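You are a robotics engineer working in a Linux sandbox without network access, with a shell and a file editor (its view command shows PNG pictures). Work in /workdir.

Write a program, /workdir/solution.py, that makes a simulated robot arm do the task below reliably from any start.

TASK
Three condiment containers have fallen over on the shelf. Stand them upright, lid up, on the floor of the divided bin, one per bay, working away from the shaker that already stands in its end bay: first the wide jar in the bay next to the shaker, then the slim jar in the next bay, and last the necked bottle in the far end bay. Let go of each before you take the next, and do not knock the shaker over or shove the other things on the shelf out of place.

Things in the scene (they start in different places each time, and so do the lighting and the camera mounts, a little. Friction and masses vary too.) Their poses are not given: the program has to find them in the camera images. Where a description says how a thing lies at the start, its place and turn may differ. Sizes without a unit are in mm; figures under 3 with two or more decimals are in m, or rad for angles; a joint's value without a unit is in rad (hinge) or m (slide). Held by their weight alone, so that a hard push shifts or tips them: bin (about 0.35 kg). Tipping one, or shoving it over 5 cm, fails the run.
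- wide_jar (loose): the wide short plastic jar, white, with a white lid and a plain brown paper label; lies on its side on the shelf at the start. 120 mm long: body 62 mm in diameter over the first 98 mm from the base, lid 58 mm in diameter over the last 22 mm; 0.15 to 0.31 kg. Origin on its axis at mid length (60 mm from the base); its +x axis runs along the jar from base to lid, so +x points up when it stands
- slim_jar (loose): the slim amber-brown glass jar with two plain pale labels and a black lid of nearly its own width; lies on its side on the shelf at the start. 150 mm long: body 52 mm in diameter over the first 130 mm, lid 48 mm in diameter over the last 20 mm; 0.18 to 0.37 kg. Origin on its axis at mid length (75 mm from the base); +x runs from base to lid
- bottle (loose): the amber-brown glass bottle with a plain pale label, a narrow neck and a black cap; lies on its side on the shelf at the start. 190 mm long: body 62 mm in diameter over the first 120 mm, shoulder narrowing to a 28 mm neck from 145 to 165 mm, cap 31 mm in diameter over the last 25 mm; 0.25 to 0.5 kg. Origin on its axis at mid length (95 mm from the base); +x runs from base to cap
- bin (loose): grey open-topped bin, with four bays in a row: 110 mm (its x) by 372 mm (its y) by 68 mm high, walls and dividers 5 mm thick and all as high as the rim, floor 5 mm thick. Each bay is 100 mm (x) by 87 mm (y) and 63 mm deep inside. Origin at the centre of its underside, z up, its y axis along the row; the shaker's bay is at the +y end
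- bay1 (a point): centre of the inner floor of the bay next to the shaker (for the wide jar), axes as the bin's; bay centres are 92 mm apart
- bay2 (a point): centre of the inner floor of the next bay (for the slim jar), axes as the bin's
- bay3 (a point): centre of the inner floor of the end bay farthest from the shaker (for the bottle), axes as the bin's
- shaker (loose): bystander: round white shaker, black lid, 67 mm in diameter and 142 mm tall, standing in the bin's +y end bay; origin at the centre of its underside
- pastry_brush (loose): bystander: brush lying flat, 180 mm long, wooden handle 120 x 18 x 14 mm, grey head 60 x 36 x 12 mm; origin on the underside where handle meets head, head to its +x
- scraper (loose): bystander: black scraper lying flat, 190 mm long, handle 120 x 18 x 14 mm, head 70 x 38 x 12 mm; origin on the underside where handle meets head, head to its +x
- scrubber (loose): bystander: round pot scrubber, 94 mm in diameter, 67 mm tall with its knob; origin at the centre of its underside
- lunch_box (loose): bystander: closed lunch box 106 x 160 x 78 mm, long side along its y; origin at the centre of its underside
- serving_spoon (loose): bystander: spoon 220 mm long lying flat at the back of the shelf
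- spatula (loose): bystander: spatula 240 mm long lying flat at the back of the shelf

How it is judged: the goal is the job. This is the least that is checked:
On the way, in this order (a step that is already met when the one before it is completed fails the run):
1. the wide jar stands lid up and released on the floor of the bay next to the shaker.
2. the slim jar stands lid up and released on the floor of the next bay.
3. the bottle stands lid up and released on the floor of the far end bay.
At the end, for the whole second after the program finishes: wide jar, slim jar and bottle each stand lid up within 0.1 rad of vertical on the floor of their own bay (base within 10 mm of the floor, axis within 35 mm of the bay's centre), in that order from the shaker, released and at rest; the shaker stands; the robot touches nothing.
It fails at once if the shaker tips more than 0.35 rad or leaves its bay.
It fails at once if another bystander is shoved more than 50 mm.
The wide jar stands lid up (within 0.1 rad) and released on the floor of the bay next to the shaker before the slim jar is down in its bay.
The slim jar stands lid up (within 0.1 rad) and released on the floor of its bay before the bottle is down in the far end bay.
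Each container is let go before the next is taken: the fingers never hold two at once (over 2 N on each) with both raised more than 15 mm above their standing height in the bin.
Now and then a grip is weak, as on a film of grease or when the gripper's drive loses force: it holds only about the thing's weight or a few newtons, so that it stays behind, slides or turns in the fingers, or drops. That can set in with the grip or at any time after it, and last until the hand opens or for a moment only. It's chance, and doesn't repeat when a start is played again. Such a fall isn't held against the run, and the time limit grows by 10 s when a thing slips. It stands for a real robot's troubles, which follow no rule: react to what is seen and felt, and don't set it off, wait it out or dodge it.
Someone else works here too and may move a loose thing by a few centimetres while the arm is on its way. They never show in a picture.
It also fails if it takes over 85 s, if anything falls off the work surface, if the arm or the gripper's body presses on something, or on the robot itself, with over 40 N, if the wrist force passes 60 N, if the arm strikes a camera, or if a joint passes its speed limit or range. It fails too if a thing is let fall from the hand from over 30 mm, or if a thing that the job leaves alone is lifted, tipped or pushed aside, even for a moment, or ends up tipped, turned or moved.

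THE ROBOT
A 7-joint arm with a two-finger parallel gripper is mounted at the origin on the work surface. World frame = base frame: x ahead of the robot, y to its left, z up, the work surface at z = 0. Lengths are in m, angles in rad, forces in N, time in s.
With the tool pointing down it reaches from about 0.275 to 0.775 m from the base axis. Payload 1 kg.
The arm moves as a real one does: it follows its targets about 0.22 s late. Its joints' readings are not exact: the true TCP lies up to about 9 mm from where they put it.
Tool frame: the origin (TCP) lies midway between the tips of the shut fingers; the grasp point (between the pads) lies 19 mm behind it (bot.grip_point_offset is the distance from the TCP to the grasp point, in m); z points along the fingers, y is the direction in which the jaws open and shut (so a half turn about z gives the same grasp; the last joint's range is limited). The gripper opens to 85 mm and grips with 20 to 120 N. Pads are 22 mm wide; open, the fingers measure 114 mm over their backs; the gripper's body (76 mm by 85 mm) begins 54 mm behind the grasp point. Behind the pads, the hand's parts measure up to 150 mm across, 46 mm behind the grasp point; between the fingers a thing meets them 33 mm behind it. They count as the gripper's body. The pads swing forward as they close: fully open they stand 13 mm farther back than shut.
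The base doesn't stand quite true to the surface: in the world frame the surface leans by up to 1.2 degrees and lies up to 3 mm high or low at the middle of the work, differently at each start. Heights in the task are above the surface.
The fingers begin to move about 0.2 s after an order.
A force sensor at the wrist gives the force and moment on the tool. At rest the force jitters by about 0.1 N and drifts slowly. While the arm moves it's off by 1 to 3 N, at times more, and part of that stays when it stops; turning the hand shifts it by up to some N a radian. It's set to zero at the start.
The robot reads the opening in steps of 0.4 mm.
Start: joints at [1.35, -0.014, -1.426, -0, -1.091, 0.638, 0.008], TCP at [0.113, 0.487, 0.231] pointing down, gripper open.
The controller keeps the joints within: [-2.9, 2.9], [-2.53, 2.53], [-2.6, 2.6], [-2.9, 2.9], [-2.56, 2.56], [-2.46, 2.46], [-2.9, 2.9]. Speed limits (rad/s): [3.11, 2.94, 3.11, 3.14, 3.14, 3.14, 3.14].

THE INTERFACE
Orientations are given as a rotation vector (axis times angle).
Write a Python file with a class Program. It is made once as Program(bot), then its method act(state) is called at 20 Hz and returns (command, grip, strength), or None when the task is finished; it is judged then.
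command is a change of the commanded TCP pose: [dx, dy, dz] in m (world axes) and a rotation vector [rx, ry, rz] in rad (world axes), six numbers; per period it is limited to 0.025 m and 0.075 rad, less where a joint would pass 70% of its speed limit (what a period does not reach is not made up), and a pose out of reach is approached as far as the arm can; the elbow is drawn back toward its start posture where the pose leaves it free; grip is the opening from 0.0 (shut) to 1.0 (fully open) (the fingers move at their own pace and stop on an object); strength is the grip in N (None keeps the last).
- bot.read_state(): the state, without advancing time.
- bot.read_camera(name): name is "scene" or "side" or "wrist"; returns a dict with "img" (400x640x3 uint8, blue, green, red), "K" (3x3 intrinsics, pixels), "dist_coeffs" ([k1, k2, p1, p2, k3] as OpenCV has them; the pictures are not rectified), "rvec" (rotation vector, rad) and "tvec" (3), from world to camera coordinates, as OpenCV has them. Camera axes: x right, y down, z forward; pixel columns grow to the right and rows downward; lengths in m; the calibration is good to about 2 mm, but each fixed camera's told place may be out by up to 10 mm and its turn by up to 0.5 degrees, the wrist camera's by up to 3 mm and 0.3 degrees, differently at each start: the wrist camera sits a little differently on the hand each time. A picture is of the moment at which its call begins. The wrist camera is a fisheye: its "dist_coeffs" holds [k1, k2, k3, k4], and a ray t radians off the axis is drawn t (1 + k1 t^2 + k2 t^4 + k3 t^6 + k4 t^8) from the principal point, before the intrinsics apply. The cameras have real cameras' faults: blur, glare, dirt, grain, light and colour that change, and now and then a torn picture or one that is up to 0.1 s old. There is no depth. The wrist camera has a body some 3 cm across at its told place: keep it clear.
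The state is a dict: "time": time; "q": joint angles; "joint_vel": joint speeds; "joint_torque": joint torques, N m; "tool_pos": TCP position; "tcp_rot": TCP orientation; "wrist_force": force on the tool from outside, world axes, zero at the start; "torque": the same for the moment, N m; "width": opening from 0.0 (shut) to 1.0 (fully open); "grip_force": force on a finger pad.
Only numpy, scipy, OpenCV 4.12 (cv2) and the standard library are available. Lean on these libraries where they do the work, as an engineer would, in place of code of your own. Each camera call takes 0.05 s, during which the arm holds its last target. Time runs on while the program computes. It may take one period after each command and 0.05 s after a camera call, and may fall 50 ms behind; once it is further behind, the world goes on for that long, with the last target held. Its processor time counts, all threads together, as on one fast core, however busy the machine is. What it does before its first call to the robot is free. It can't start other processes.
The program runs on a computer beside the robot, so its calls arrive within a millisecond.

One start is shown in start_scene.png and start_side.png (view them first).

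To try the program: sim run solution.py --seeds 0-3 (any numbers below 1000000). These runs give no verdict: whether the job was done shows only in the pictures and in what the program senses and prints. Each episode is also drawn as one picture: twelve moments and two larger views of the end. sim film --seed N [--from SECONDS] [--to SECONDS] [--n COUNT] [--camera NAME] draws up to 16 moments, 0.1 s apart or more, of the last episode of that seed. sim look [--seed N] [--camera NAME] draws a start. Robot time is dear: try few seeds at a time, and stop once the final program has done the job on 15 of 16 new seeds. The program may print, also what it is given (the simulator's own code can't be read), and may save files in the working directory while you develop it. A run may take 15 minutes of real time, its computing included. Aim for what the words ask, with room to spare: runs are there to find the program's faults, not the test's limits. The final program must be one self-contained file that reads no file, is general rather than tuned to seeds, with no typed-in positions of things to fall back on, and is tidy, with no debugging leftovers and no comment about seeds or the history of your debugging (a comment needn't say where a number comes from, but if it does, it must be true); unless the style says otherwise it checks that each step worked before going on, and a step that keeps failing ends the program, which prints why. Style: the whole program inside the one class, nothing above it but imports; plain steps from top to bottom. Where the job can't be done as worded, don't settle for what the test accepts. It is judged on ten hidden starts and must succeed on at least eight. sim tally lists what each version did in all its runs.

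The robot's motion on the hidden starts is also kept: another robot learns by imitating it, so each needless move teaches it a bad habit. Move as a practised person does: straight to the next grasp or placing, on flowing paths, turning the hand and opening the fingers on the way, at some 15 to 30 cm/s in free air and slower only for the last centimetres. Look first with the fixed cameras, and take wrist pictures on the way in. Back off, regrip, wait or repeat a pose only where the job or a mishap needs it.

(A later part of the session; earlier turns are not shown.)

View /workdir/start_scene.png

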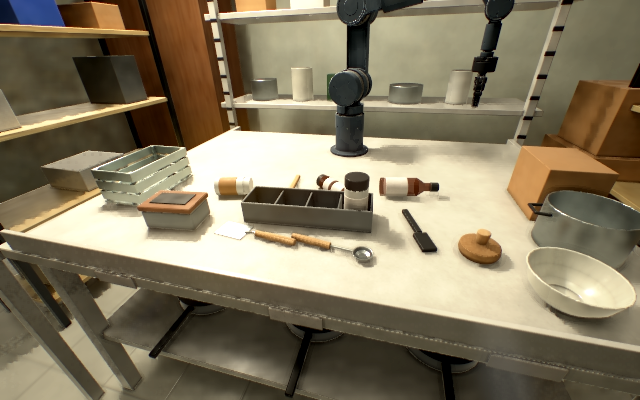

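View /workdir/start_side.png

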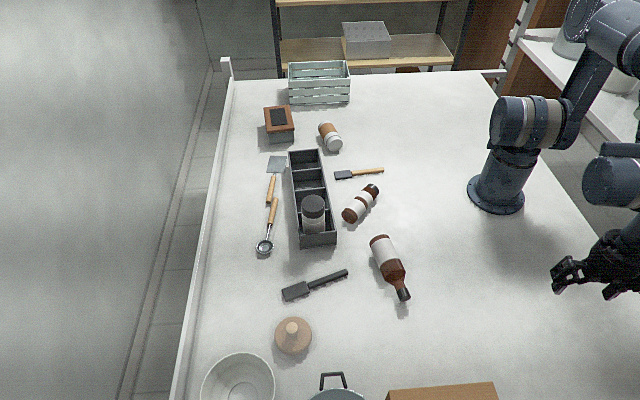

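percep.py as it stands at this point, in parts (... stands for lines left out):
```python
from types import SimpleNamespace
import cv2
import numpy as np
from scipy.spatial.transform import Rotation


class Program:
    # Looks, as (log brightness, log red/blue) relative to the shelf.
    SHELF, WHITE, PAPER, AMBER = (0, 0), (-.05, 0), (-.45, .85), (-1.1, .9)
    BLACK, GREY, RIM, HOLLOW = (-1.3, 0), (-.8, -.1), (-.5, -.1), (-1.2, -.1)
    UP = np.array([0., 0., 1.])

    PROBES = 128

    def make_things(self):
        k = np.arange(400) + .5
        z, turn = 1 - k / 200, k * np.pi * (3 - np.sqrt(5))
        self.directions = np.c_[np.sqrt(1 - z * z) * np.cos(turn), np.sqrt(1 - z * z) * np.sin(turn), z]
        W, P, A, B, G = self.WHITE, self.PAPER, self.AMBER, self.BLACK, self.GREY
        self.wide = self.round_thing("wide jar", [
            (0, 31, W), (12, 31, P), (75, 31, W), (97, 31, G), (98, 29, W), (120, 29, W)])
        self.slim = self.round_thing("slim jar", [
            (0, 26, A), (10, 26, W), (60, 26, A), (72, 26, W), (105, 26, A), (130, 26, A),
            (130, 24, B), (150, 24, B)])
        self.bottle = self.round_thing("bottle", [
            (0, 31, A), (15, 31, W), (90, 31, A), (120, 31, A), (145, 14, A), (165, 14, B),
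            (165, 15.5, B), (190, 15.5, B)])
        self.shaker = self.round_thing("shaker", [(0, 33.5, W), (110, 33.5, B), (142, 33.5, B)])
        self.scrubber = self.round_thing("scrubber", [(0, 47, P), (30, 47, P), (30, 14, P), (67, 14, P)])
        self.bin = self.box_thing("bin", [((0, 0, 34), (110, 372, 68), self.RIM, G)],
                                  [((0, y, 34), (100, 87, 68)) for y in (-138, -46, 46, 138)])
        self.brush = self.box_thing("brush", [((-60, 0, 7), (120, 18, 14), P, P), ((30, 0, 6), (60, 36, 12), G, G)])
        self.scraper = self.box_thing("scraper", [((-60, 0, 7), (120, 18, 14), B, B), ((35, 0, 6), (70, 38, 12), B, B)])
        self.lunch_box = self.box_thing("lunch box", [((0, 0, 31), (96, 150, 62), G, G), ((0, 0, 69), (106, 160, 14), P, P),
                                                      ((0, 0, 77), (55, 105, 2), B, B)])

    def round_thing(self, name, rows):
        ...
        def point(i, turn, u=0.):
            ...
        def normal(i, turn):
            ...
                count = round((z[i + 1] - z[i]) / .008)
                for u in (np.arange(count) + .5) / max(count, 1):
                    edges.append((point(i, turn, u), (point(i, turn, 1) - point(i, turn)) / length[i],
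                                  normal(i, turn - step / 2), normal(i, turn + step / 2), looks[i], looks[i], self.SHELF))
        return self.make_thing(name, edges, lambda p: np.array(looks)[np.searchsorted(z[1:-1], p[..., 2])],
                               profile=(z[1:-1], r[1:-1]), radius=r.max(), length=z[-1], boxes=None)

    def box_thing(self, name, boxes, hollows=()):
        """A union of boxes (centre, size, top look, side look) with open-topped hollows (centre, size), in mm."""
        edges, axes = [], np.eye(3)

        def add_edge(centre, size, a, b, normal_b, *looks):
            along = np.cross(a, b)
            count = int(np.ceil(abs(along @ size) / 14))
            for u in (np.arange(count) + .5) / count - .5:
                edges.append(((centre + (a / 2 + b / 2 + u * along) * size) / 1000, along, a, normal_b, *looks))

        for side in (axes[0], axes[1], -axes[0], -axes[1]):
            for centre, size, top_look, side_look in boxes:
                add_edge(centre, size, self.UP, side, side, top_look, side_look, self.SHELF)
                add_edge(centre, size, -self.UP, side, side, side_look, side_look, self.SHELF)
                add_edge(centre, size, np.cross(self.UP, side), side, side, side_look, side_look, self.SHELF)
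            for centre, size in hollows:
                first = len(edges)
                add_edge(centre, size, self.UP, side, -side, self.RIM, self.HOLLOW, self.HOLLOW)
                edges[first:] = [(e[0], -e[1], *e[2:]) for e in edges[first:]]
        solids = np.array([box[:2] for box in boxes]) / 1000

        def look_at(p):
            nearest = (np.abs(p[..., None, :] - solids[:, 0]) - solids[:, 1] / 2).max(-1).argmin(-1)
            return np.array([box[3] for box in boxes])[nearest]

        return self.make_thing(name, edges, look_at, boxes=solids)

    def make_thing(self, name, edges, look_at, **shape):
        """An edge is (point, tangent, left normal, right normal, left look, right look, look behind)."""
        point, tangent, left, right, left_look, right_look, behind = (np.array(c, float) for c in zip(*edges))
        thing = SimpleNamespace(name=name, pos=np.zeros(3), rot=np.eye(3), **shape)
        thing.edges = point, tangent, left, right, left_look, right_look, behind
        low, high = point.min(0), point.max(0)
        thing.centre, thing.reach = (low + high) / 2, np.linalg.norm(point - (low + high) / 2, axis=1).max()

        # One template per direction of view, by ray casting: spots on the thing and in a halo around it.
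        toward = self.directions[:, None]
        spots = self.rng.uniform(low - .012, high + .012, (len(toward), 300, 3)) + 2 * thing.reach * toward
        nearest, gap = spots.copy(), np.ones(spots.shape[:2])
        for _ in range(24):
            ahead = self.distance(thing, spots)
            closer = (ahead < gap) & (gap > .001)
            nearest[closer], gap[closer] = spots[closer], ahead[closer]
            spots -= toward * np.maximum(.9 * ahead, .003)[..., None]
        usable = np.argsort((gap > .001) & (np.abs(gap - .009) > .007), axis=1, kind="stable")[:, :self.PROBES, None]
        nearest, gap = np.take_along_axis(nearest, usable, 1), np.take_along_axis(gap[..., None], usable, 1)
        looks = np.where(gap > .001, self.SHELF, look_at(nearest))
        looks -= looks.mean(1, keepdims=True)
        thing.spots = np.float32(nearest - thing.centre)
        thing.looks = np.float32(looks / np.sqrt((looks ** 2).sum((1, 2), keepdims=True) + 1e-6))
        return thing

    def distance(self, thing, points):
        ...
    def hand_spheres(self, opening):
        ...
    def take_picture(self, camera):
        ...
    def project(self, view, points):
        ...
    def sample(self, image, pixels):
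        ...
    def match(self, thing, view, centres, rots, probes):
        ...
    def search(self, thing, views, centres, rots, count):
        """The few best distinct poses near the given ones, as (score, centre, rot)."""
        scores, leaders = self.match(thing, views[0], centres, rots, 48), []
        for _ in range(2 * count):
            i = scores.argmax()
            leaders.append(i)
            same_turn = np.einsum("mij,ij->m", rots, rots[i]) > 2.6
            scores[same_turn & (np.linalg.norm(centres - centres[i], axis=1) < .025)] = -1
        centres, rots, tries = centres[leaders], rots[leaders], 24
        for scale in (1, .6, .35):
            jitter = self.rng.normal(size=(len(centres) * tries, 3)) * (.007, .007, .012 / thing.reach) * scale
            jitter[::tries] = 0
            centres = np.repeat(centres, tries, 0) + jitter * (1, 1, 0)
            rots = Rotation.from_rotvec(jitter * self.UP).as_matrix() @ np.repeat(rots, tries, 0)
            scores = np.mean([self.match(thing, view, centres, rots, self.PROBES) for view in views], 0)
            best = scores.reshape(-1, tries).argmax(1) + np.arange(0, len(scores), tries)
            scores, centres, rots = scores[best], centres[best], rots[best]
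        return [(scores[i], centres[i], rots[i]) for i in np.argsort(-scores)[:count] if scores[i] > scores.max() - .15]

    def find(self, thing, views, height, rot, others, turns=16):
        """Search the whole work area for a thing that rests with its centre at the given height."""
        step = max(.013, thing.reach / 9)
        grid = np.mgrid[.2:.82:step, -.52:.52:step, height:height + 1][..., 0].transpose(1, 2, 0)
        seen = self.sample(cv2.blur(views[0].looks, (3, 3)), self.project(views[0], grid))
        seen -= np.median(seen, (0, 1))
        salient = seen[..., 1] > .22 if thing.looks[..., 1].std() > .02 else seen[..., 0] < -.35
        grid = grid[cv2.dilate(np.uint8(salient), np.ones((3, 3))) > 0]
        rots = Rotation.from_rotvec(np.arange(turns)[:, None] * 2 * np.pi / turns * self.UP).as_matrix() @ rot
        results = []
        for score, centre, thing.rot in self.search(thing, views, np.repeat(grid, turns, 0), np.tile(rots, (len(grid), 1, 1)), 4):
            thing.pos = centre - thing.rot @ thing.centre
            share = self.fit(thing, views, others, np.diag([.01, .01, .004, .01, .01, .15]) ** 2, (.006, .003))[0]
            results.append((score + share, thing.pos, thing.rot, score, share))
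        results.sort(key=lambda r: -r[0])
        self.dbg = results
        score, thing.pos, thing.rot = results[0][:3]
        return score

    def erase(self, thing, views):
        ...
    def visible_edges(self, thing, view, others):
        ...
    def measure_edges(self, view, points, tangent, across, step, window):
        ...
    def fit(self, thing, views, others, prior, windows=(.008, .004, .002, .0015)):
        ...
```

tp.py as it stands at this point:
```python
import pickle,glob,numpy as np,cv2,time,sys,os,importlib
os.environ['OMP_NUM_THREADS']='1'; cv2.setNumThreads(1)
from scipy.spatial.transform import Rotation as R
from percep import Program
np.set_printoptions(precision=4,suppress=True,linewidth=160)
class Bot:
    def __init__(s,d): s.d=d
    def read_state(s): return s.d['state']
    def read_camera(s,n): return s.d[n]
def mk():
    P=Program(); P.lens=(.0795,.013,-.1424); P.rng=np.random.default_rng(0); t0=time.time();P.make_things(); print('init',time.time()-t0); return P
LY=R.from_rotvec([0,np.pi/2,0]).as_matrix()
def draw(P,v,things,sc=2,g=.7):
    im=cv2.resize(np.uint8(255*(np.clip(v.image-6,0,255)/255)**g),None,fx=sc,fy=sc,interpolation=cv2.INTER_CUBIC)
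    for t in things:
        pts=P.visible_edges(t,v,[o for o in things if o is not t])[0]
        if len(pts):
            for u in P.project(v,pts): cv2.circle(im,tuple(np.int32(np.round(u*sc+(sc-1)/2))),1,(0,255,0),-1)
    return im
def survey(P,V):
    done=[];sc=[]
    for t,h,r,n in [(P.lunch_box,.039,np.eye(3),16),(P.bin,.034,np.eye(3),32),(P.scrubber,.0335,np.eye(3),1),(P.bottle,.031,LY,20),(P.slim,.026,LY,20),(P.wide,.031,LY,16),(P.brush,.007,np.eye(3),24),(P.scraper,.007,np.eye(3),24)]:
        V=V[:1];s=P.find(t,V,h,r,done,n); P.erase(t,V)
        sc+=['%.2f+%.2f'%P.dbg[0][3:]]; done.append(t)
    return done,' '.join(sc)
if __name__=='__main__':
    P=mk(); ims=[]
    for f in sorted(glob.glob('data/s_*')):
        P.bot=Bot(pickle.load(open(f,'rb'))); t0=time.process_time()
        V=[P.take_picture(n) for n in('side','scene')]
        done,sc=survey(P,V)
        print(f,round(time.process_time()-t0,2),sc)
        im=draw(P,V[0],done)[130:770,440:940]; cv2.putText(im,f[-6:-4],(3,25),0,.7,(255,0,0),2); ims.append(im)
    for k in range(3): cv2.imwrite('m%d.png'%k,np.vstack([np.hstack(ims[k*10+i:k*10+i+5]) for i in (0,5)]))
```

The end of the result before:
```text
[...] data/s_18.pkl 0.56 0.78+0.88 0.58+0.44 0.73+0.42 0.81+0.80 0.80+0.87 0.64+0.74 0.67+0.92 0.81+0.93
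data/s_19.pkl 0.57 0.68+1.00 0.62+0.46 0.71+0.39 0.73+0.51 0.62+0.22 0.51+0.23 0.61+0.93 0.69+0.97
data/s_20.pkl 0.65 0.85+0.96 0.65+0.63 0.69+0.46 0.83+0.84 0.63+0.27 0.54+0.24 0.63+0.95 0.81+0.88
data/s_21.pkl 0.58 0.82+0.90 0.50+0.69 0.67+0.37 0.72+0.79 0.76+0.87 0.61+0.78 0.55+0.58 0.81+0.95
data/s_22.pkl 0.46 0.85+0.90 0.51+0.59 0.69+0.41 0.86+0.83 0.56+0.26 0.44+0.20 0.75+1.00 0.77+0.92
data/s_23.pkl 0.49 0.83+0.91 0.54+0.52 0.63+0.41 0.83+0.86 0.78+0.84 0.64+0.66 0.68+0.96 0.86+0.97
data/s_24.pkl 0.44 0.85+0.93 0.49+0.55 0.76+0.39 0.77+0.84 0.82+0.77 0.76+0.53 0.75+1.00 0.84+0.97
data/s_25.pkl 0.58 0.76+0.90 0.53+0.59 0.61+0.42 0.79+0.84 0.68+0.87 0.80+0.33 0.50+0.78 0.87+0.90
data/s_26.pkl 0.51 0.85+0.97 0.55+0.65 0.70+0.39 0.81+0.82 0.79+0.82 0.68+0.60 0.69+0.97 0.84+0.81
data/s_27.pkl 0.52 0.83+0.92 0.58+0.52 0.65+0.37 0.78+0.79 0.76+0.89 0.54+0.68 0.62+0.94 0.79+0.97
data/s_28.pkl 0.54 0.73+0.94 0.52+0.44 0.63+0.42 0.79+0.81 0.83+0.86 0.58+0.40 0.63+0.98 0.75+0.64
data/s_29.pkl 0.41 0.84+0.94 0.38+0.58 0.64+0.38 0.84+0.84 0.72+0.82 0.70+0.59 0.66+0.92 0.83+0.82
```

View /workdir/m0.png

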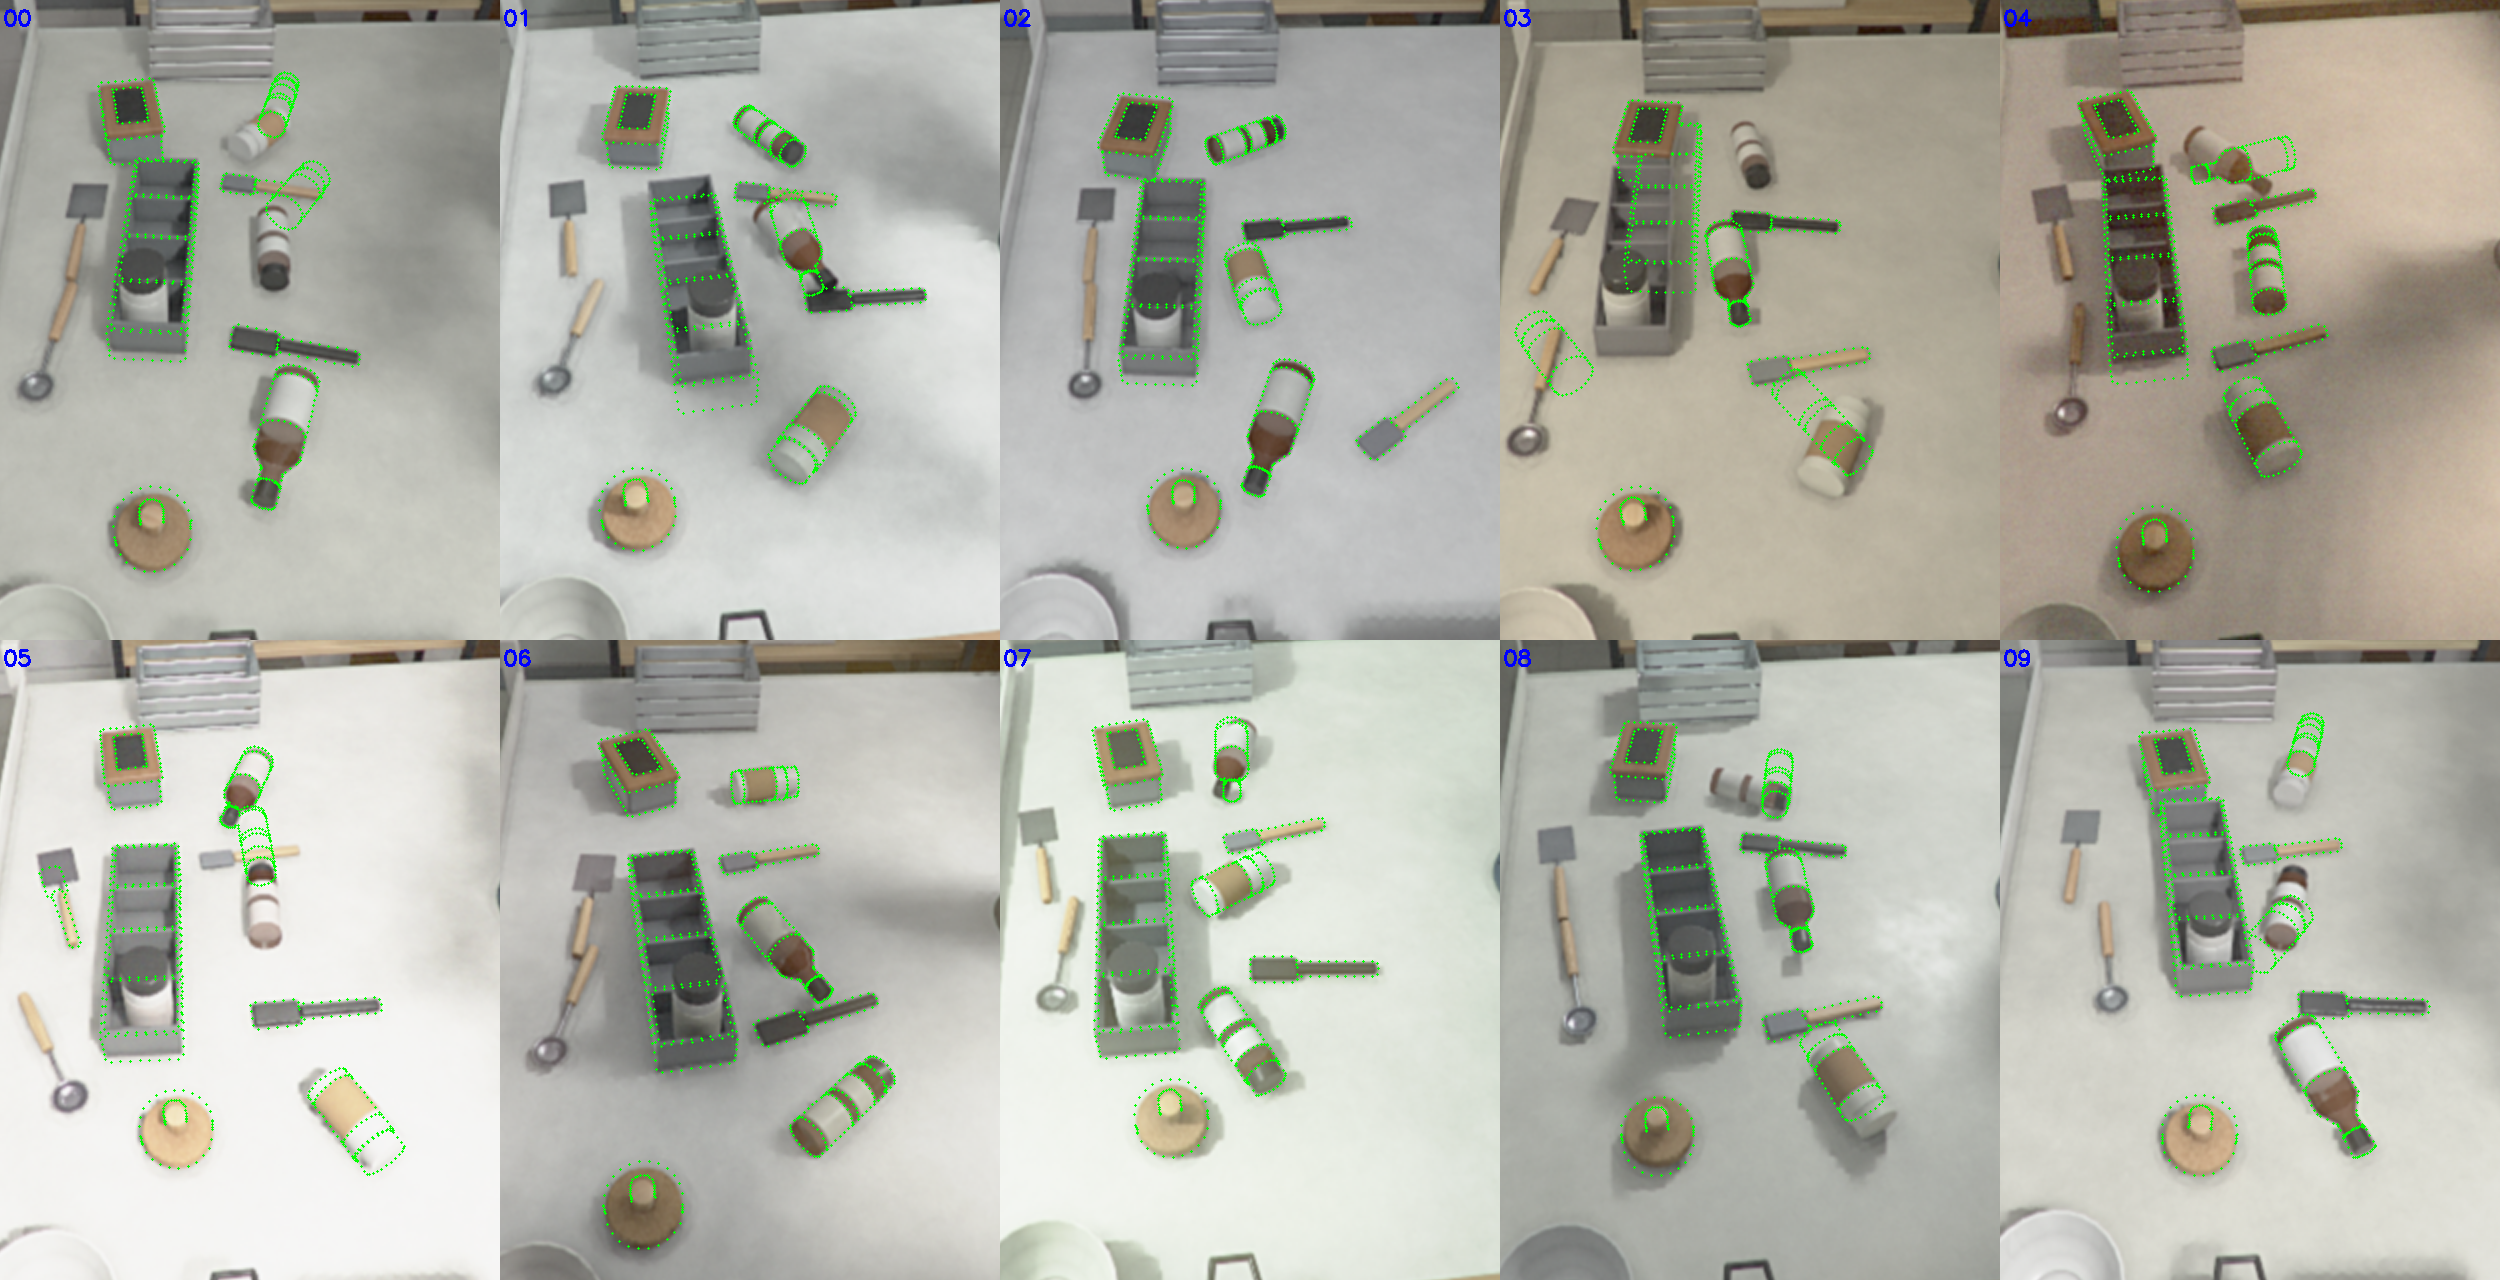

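```bash
cd /workdir; cat > cal.py <<'E'
from tp import *
if not os.path.exists('P.pkl'): pickle.dump(mk(),open('P.pkl','wb'))
P=pickle.load(open('P.pkl','rb'))
l,pics=pickle.load(open(sorted(glob.glob('data/e_*'))[0],'rb'))
def view(i):
    n,st,c=pics[i]; P.bot=Bot({'state':st,n:c}); return P.take_picture(n)
V=[view(0),view(1)]
done,sc=survey(P,V); print(sc)
P.bottle.rot=R.from_rotvec([0,0,1.95]).as_matrix()@LY; P.bottle.pos=np.array([.475,-.105,.031])
out=[]
for t,idx in((P.wide,(3,4)),(P.bottle,(5,6)),(P.slim,(7,8))):
    for i in idx:
        v=view(i)
        c=t.pos+t.rot@t.centre
        g=np.mgrid[-.04:.041:.01,-.04:.041:.01,0:1].reshape(3,-1).T+c
        rots=R.from_rotvec(np.arange(-3,4)[:,None]*[0,0,.12]).as_matrix()@t.rot
        s,c,t.rot=P.search(t,[v],np.repeat(g,7,0),np.tile(rots,(len(g),1,1)),2)[0]; t.pos=c-t.rot@t.centre
        for k in range(2): q=P.fit(t,[v],[],np.diag([.01,.01,.01,.02,.02,.1])**2)
        print(t.name,s,q[:2],t.pos,t.rot[:,2])
        e=(v.eye-t.pos)@t.rot; a0=np.arctan2(e[1],e[0])
        z=np.arange(-.01,.2,.00025); A=a0+np.linspace(-.7,.7,60)
        r=np.interp(z,*t.profile)
        pts=np.stack([np.cos(A)[:,None]*r,np.sin(A)[:,None]*r,z+0*A[:,None]],-1)@t.rot.T+t.pos
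        u=P.sample(v.image,P.project(v,pts)); u=np.uint8(255*(np.clip(u,0,255)/255)**.5); u[:8,::40]=(0,0,255); u[:20,40::200]=(0,0,255)
        im=draw(P,v,[t],2,.5); cc=np.int32(P.project(v,c[None])[0]*2); y0=max(cc[1]-220,0)
        im=im[y0:y0+440,max(cc[0]-420,0):][:,:840]
        out.append(np.vstack([im,u]))
cv2.imwrite('m.png',np.vstack([np.hstack(out[i:i+2]) for i in (0,2,4)]))
E
export OMP_NUM_THREADS=1 OPENBLAS_NUM_THREADS=1; python3 cal.py
```

View /workdir/m.png

```text
init 10.478105783462524
0.85+0.97 0.52+0.55 0.67+0.41 0.66+0.38 0.78+0.88 0.76+0.80 0.54+0.93 0.67+0.95
wide jar 0.80804247 (np.float64(0.7407207549911112), 91) [0.4398 0.2631 0.0314] [0.6649 0.7469 0.0036]
Traceback (most recent call last):
  File "/workdir/cal.py", line 27, in <module>
    out.append(np.vstack([im,u]))
               ~~~~~~~~~^^^^^^^^
ValueError: all the input array dimensions except for the concatenation axis must match exactly, but along dimension 1, the array at index 0 has size 840 and the array at index 1 has size 841
```

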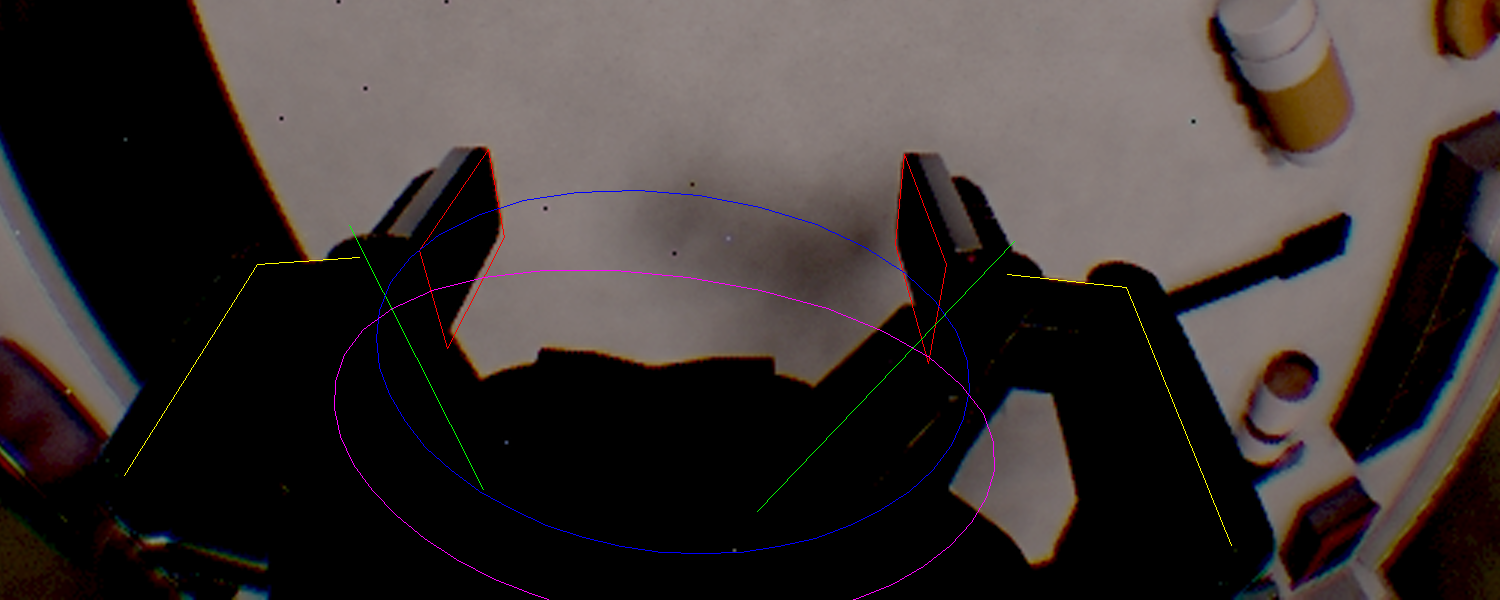

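```bash
cd /workdir; sed -i 's/np.vstack(\[im,u\])/np.vstack([im,u[:,:840]])/' cal.py; export OMP_NUM_THREADS=1 OPENBLAS_NUM_THREADS=1; python3 cal.py
```

View /workdir/m.png

```text
0.85+0.97 0.52+0.55 0.67+0.41 0.66+0.38 0.78+0.88 0.76+0.80 0.54+0.93 0.67+0.95
wide jar 0.80804247 (np.float64(0.7407207549911112), 91) [0.4398 0.2631 0.0314] [0.6649 0.7469 0.0036]
wide jar 0.8253641 (np.float64(0.6479723576905682), 94) [0.4387 0.2655 0.0356] [0.6722 0.7404 0.0001]
bottle 0.77667284 (np.float64(0.7430404032166333), 126) [ 0.4735 -0.1231  0.0351] [-0.3802  0.9247 -0.0178]
bottle 0.73762506 (np.float64(0.70413406910819), 116) [ 0.4727 -0.1214  0.0366] [-0.3831  0.9232 -0.0304]
slim jar 0.85587233 (np.float64(0.7568524483100778), 119) [ 0.4783 -0.4007  0.0285] [-0.5568  0.8306  0.001 ]
slim jar 0.89549816 (np.float64(0.8027522935779816), 119) [ 0.4781 -0.4004  0.0305] [-0.5512  0.8343  0.0006]
```

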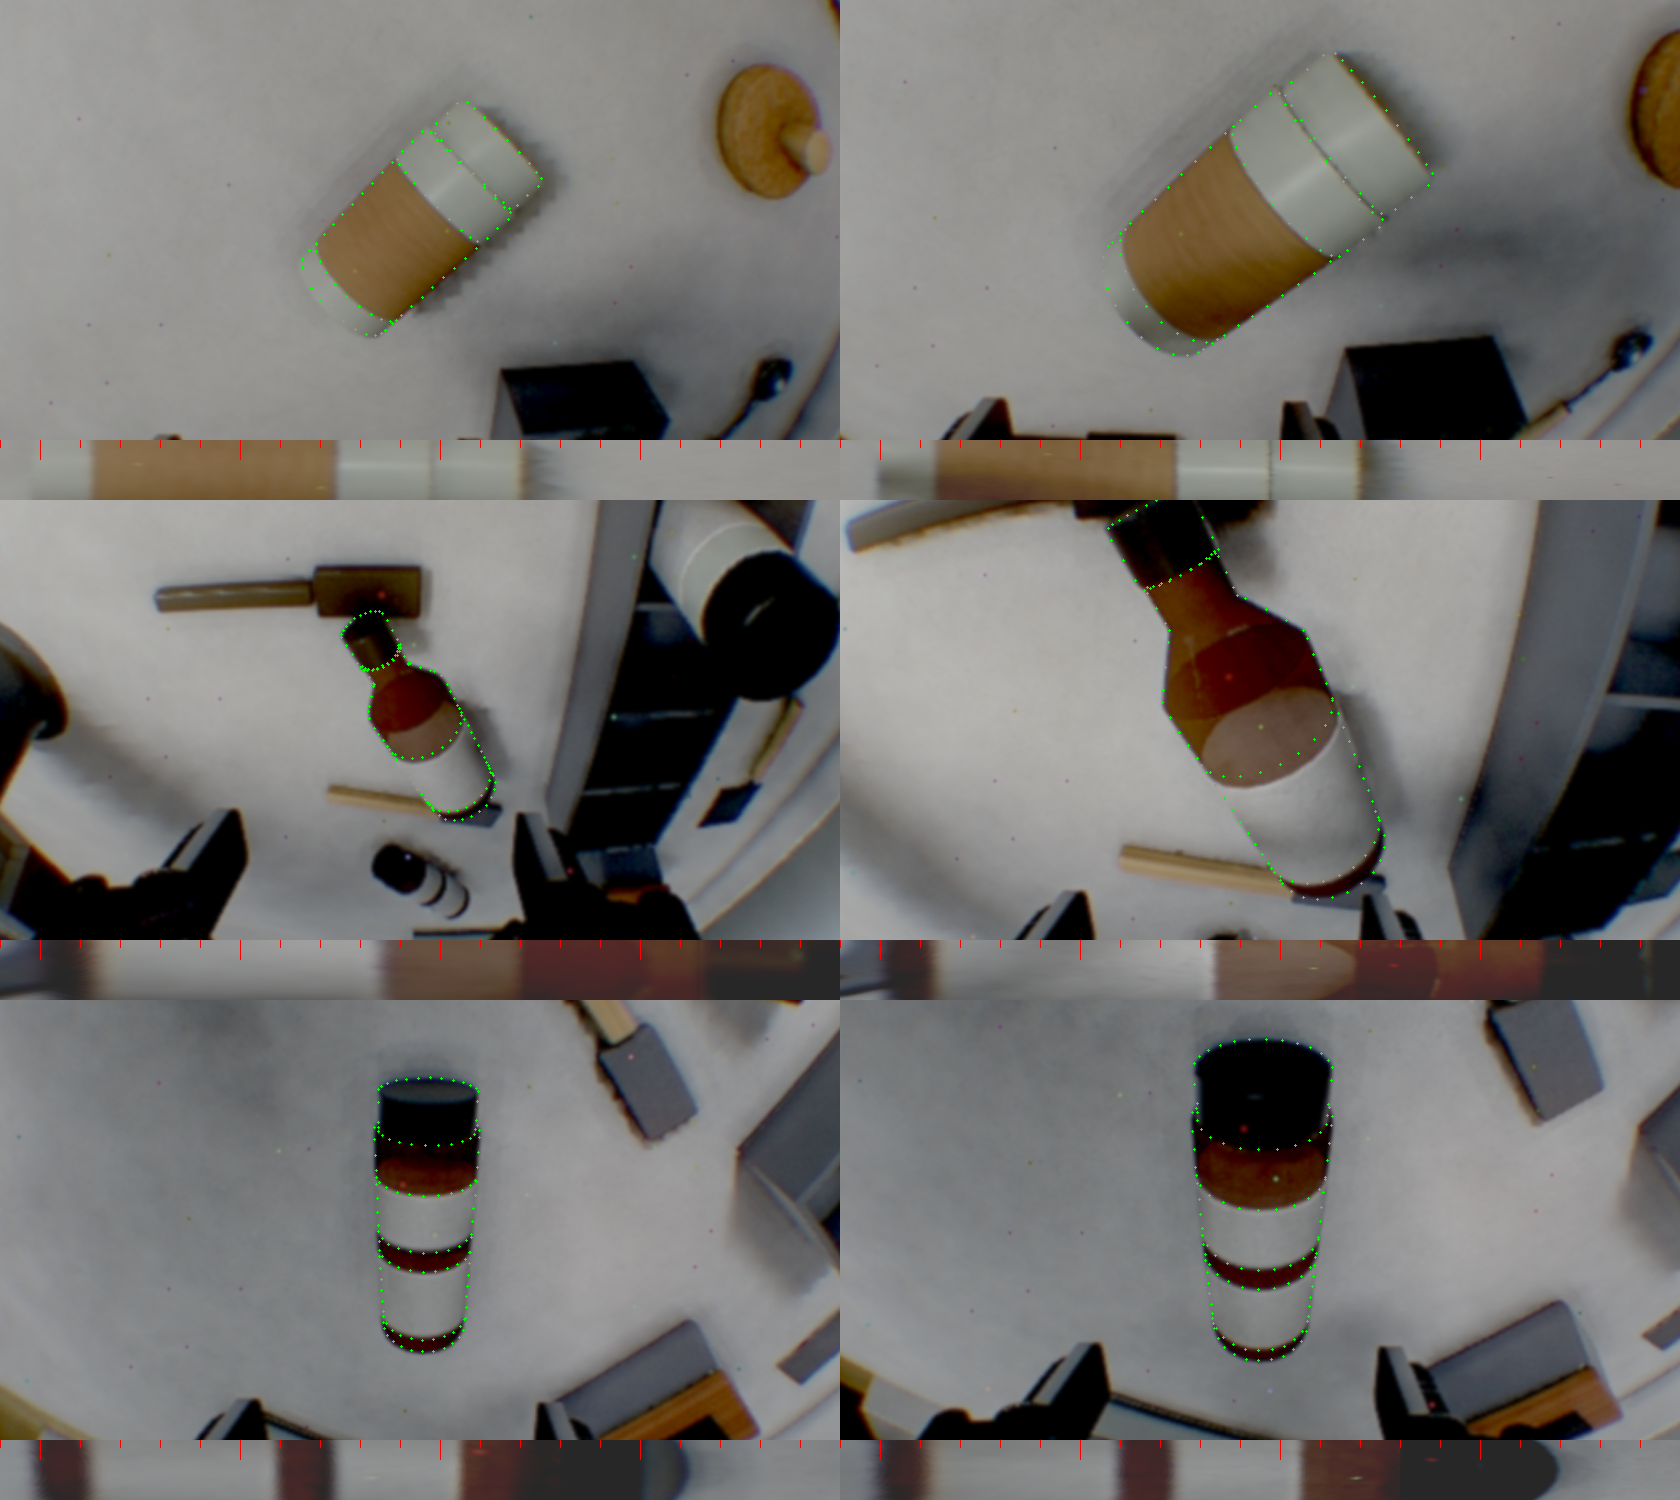

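```bash
cd /workdir; python3 - <<'E'
s=open('percep.py').read()
s=s.replace("(0, 31, W), (12, 31, P), (75, 31, W), (97, 31, G), (98, 29, W)","(0, 31, W), (14, 31.3, P), (74, 31.3, W), (97, 31, G), (98, 29, W)")
s=s.replace("(0, 26, A), (10, 26, W), (60, 26, A), (72, 26, W), (105, 26, A)","(0, 26, A), (12, 26.3, W), (60, 26.3, A), (73, 26.3, W), (105, 26.3, A)")
s=s.replace("(15, 31, W), (90, 31, A)","(12, 31.3, W), (85, 31.3, A)")
s=s.replace("""        self.shaker = self.round_thing("shaker", [(0, 33.5, W), (110, 33.5, B), (142, 33.5, B)])\n""","")
s=s.replace("[(0, 47, P), (30, 47, P), (30, 14, P), (67, 14, P)]","[(0, 47, P), (20, 47, P), (34, 28, P), (34, 13, P), (67, 13, P)]")
s=s.replace("""[((0, y, 34), (100, 87, 68)) for y in (-138, -46, 46, 138)])""","""[((0, y, 34), (100, 87, 68)) for y in (-138, -46, 46, 138)],
                                  [((0, 138, 90), (66, 66, 44), W, W), ((0, 138, 130), (66, 66, 36), B, B)])""")
s=s.replace("hollows=())","hollows=(), contents=())")
s=s.replace("        solids = np.array([box[:2] for box in boxes]) / 1000","        boxes = [*boxes, *contents]\n        solids = np.array([box[:2] for box in boxes]) / 1000")
s=s.replace("""        low, high = point.min(0), point.max(0)
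""","""        low, high = point.min(0), point.max(0)
        if thing.boxes is not None:
            high[2] = (thing.boxes[:, 0, 2] + thing.boxes[:, 1, 2] / 2).max()
""")
s=s.replace("salient = seen[..., 1] > .22 if thing.looks[..., 1].std() > .02 else seen[..., 0] < -.35","salient = (seen[..., 1] > .15) | (seen[..., 0] < -.3)")
s=s.replace("for _ in range(2 * count)","for _ in range(5 * count)").replace("centres, rots, 48)","centres, rots, 64)")
s=s.replace("""            scores, centres, rots = scores[best], centres[best], rots[best]
""","""            best = best[np.argsort(-scores[best])[:max(count, len(best) // 2)]]
            scores, centres, rots = scores[best], centres[best], rots[best]
""")
s=s.replace("(-1.1, .9)","(-1., .6)").replace("(-.45, .85)","(-.4, .7)").replace("(-1.3, 0)","(-1.1, 0)").replace("(-.8, -.1), (-.5, -.1)","(-.7, -.05), (-.4, -.05)").replace("(-1.2, -.1)","(-1., -.05)")
open('percep.py','w').write(s)
s=open('tp.py').read()
s=s.replace("(P.bin,.034,","(P.bin,P.bin.centre[2],")
s=s.replace("P=mk(); ims=[]","P=mk(); ims=[]; pickle.dump(P,open('P.pkl','wb'))")
open('tp.py','w').write(s)
E
export OMP_NUM_THREADS=1 OPENBLAS_NUM_THREADS=1; python3 tp.py
```

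View /workdir/m0.png

```text
init 10.205974340438843
data/s_00.pkl 1.07 0.85+0.81 0.64+0.38 0.73+0.57 0.77+0.81 0.75+0.88 0.75+0.66 0.76+1.00 0.77+0.90
data/s_01.pkl 1.13 0.85+0.96 0.58+0.51 0.72+0.42 0.76+0.80 0.80+0.89 0.77+0.78 0.74+1.00 0.81+0.95
data/s_02.pkl 0.87 0.83+0.88 0.74+0.54 0.81+0.45 0.85+0.84 0.84+0.85 0.76+0.64 0.76+0.95 0.81+0.95
data/s_03.pkl 1.03 0.82+0.79 0.54+0.48 0.71+0.49 0.76+0.81 0.76+0.78 0.70+0.78 0.73+1.00 0.82+0.92
data/s_04.pkl 1.52 0.71+0.82 0.55+0.48 0.75+0.45 0.72+0.81 0.80+0.84 0.75+0.81 0.70+0.95 0.73+0.95
data/s_05.pkl 0.84 0.85+0.84 0.71+0.34 0.76+0.44 0.80+0.73 0.71+0.75 0.75+0.56 0.70+1.00 0.82+0.92
data/s_06.pkl 1.52 0.79+0.92 0.60+0.40 0.75+0.45 0.84+0.81 0.80+0.85 0.78+0.66 0.72+0.95 0.82+0.95
data/s_07.pkl 1.05 0.82+0.95 0.62+0.60 0.71+0.58 0.76+0.71 0.78+0.90 0.72+0.56 0.72+0.97 0.77+0.82
data/s_08.pkl 1.33 0.80+0.98 0.60+0.66 0.65+0.47 0.73+0.76 0.65+0.92 0.65+0.74 0.63+0.80 0.73+0.92
data/s_09.pkl 1.04 0.84+0.75 0.56+0.68 0.72+0.43 0.82+0.68 0.74+0.80 0.74+0.64 0.71+1.00 0.81+0.90
data/s_10.pkl 1.2 0.86+0.99 0.62+0.42 0.63+0.61 0.81+0.80 0.80+0.82 0.70+0.76 0.66+1.00 0.82+0.95
data/s_11.pkl 1.45 0.83+0.98 0.57+0.48 0.68+0.47 0.83+0.82 0.70+0.69 0.59+0.69 0.70+0.90 0.78+0.90
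data/s_12.pkl 1.04 0.50+0.39 0.57+0.37 0.58+0.57 0.81+0.78 0.73+0.88 0.67+0.64 0.65+0.95 0.74+0.92
data/s_13.pkl 0.85 0.84+0.98 0.73+0.61 0.78+0.48 0.82+0.82 0.81+0.95 0.75+0.54 0.78+1.00 0.70+0.85
data/s_14.pkl 0.79 0.77+0.97 0.63+0.59 0.69+0.40 0.83+0.80 0.72+0.85 0.67+0.66 0.57+0.93 0.80+0.75
data/s_15.pkl 0.83 0.77+0.85 0.54+0.48 0.71+0.55 0.78+0.75 0.79+0.82 0.77+0.79 0.71+1.00 0.88+0.95
data/s_16.pkl 1.01 0.71+0.96 0.56+0.44 0.69+0.45 0.84+0.80 0.81+0.85 0.67+0.85 0.63+0.87 0.77+0.95
data/s_17.pkl 1.13 0.81+0.91 0.61+0.59 0.77+0.61 0.82+0.79 0.88+0.84 0.75+0.64 0.78+0.99 0.81+0.95
data/s_18.pkl 1.31 0.79+0.88 0.53+0.37 0.71+0.55 0.80+0.78 0.82+0.86 0.66+0.75 0.70+0.95 0.79+0.85
data/s_19.pkl 1.38 0.70+0.98 0.57+0.49 0.66+0.52 0.80+0.79 0.66+0.22 0.51+0.19 0.62+0.93 0.79+0.97
data/s_20.pkl 1.27 0.84+0.99 0.61+0.47 0.69+0.42 0.84+0.81 0.79+0.82 0.63+0.34 0.73+0.93 0.82+0.87
data/s_21.pkl 1.15 0.84+0.89 0.59+0.72 0.70+0.46 0.75+0.78 0.79+0.85 0.65+0.71 0.55+0.97 0.85+0.97
data/s_22.pkl 1.0 0.87+0.92 0.60+0.67 0.72+0.44 0.87+0.80 0.78+0.85 0.68+0.61 0.76+1.00 0.79+0.85
data/s_23.pkl 1.31 0.84+0.91 0.55+0.50 0.69+0.43 0.86+0.85 0.79+0.85 0.66+0.72 0.68+0.99 0.86+0.97
data/s_24.pkl 0.69 0.86+0.94 0.71+0.60 0.75+0.47 0.78+0.76 0.85+0.84 0.81+0.72 0.77+1.00 0.82+0.97
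data/s_25.pkl 1.28 0.73+0.91 0.58+0.62 0.62+0.52 0.80+0.82 0.71+0.89 0.71+0.80 0.51+0.74 0.83+0.90
data/s_26.pkl 1.38 0.86+0.99 0.59+0.59 0.68+0.45 0.81+0.78 0.80+0.88 0.71+0.62 0.73+1.00 0.82+0.90
data/s_27.pkl 1.16 0.82+0.92 0.66+0.62 0.64+0.55 0.80+0.83 0.80+0.91 0.65+0.68 0.67+0.94 0.80+0.97
data/s_28.pkl 1.38 0.71+0.94 0.59+0.62 0.67+0.45 0.80+0.81 0.84+0.87 0.55+0.79 0.62+0.97 0.83+0.80
data/s_29.pkl 0.95 0.85+0.98 0.56+0.50 0.63+0.36 0.86+0.82 0.77+0.87 0.71+0.73 0.68+0.92 0.81+0.93
```

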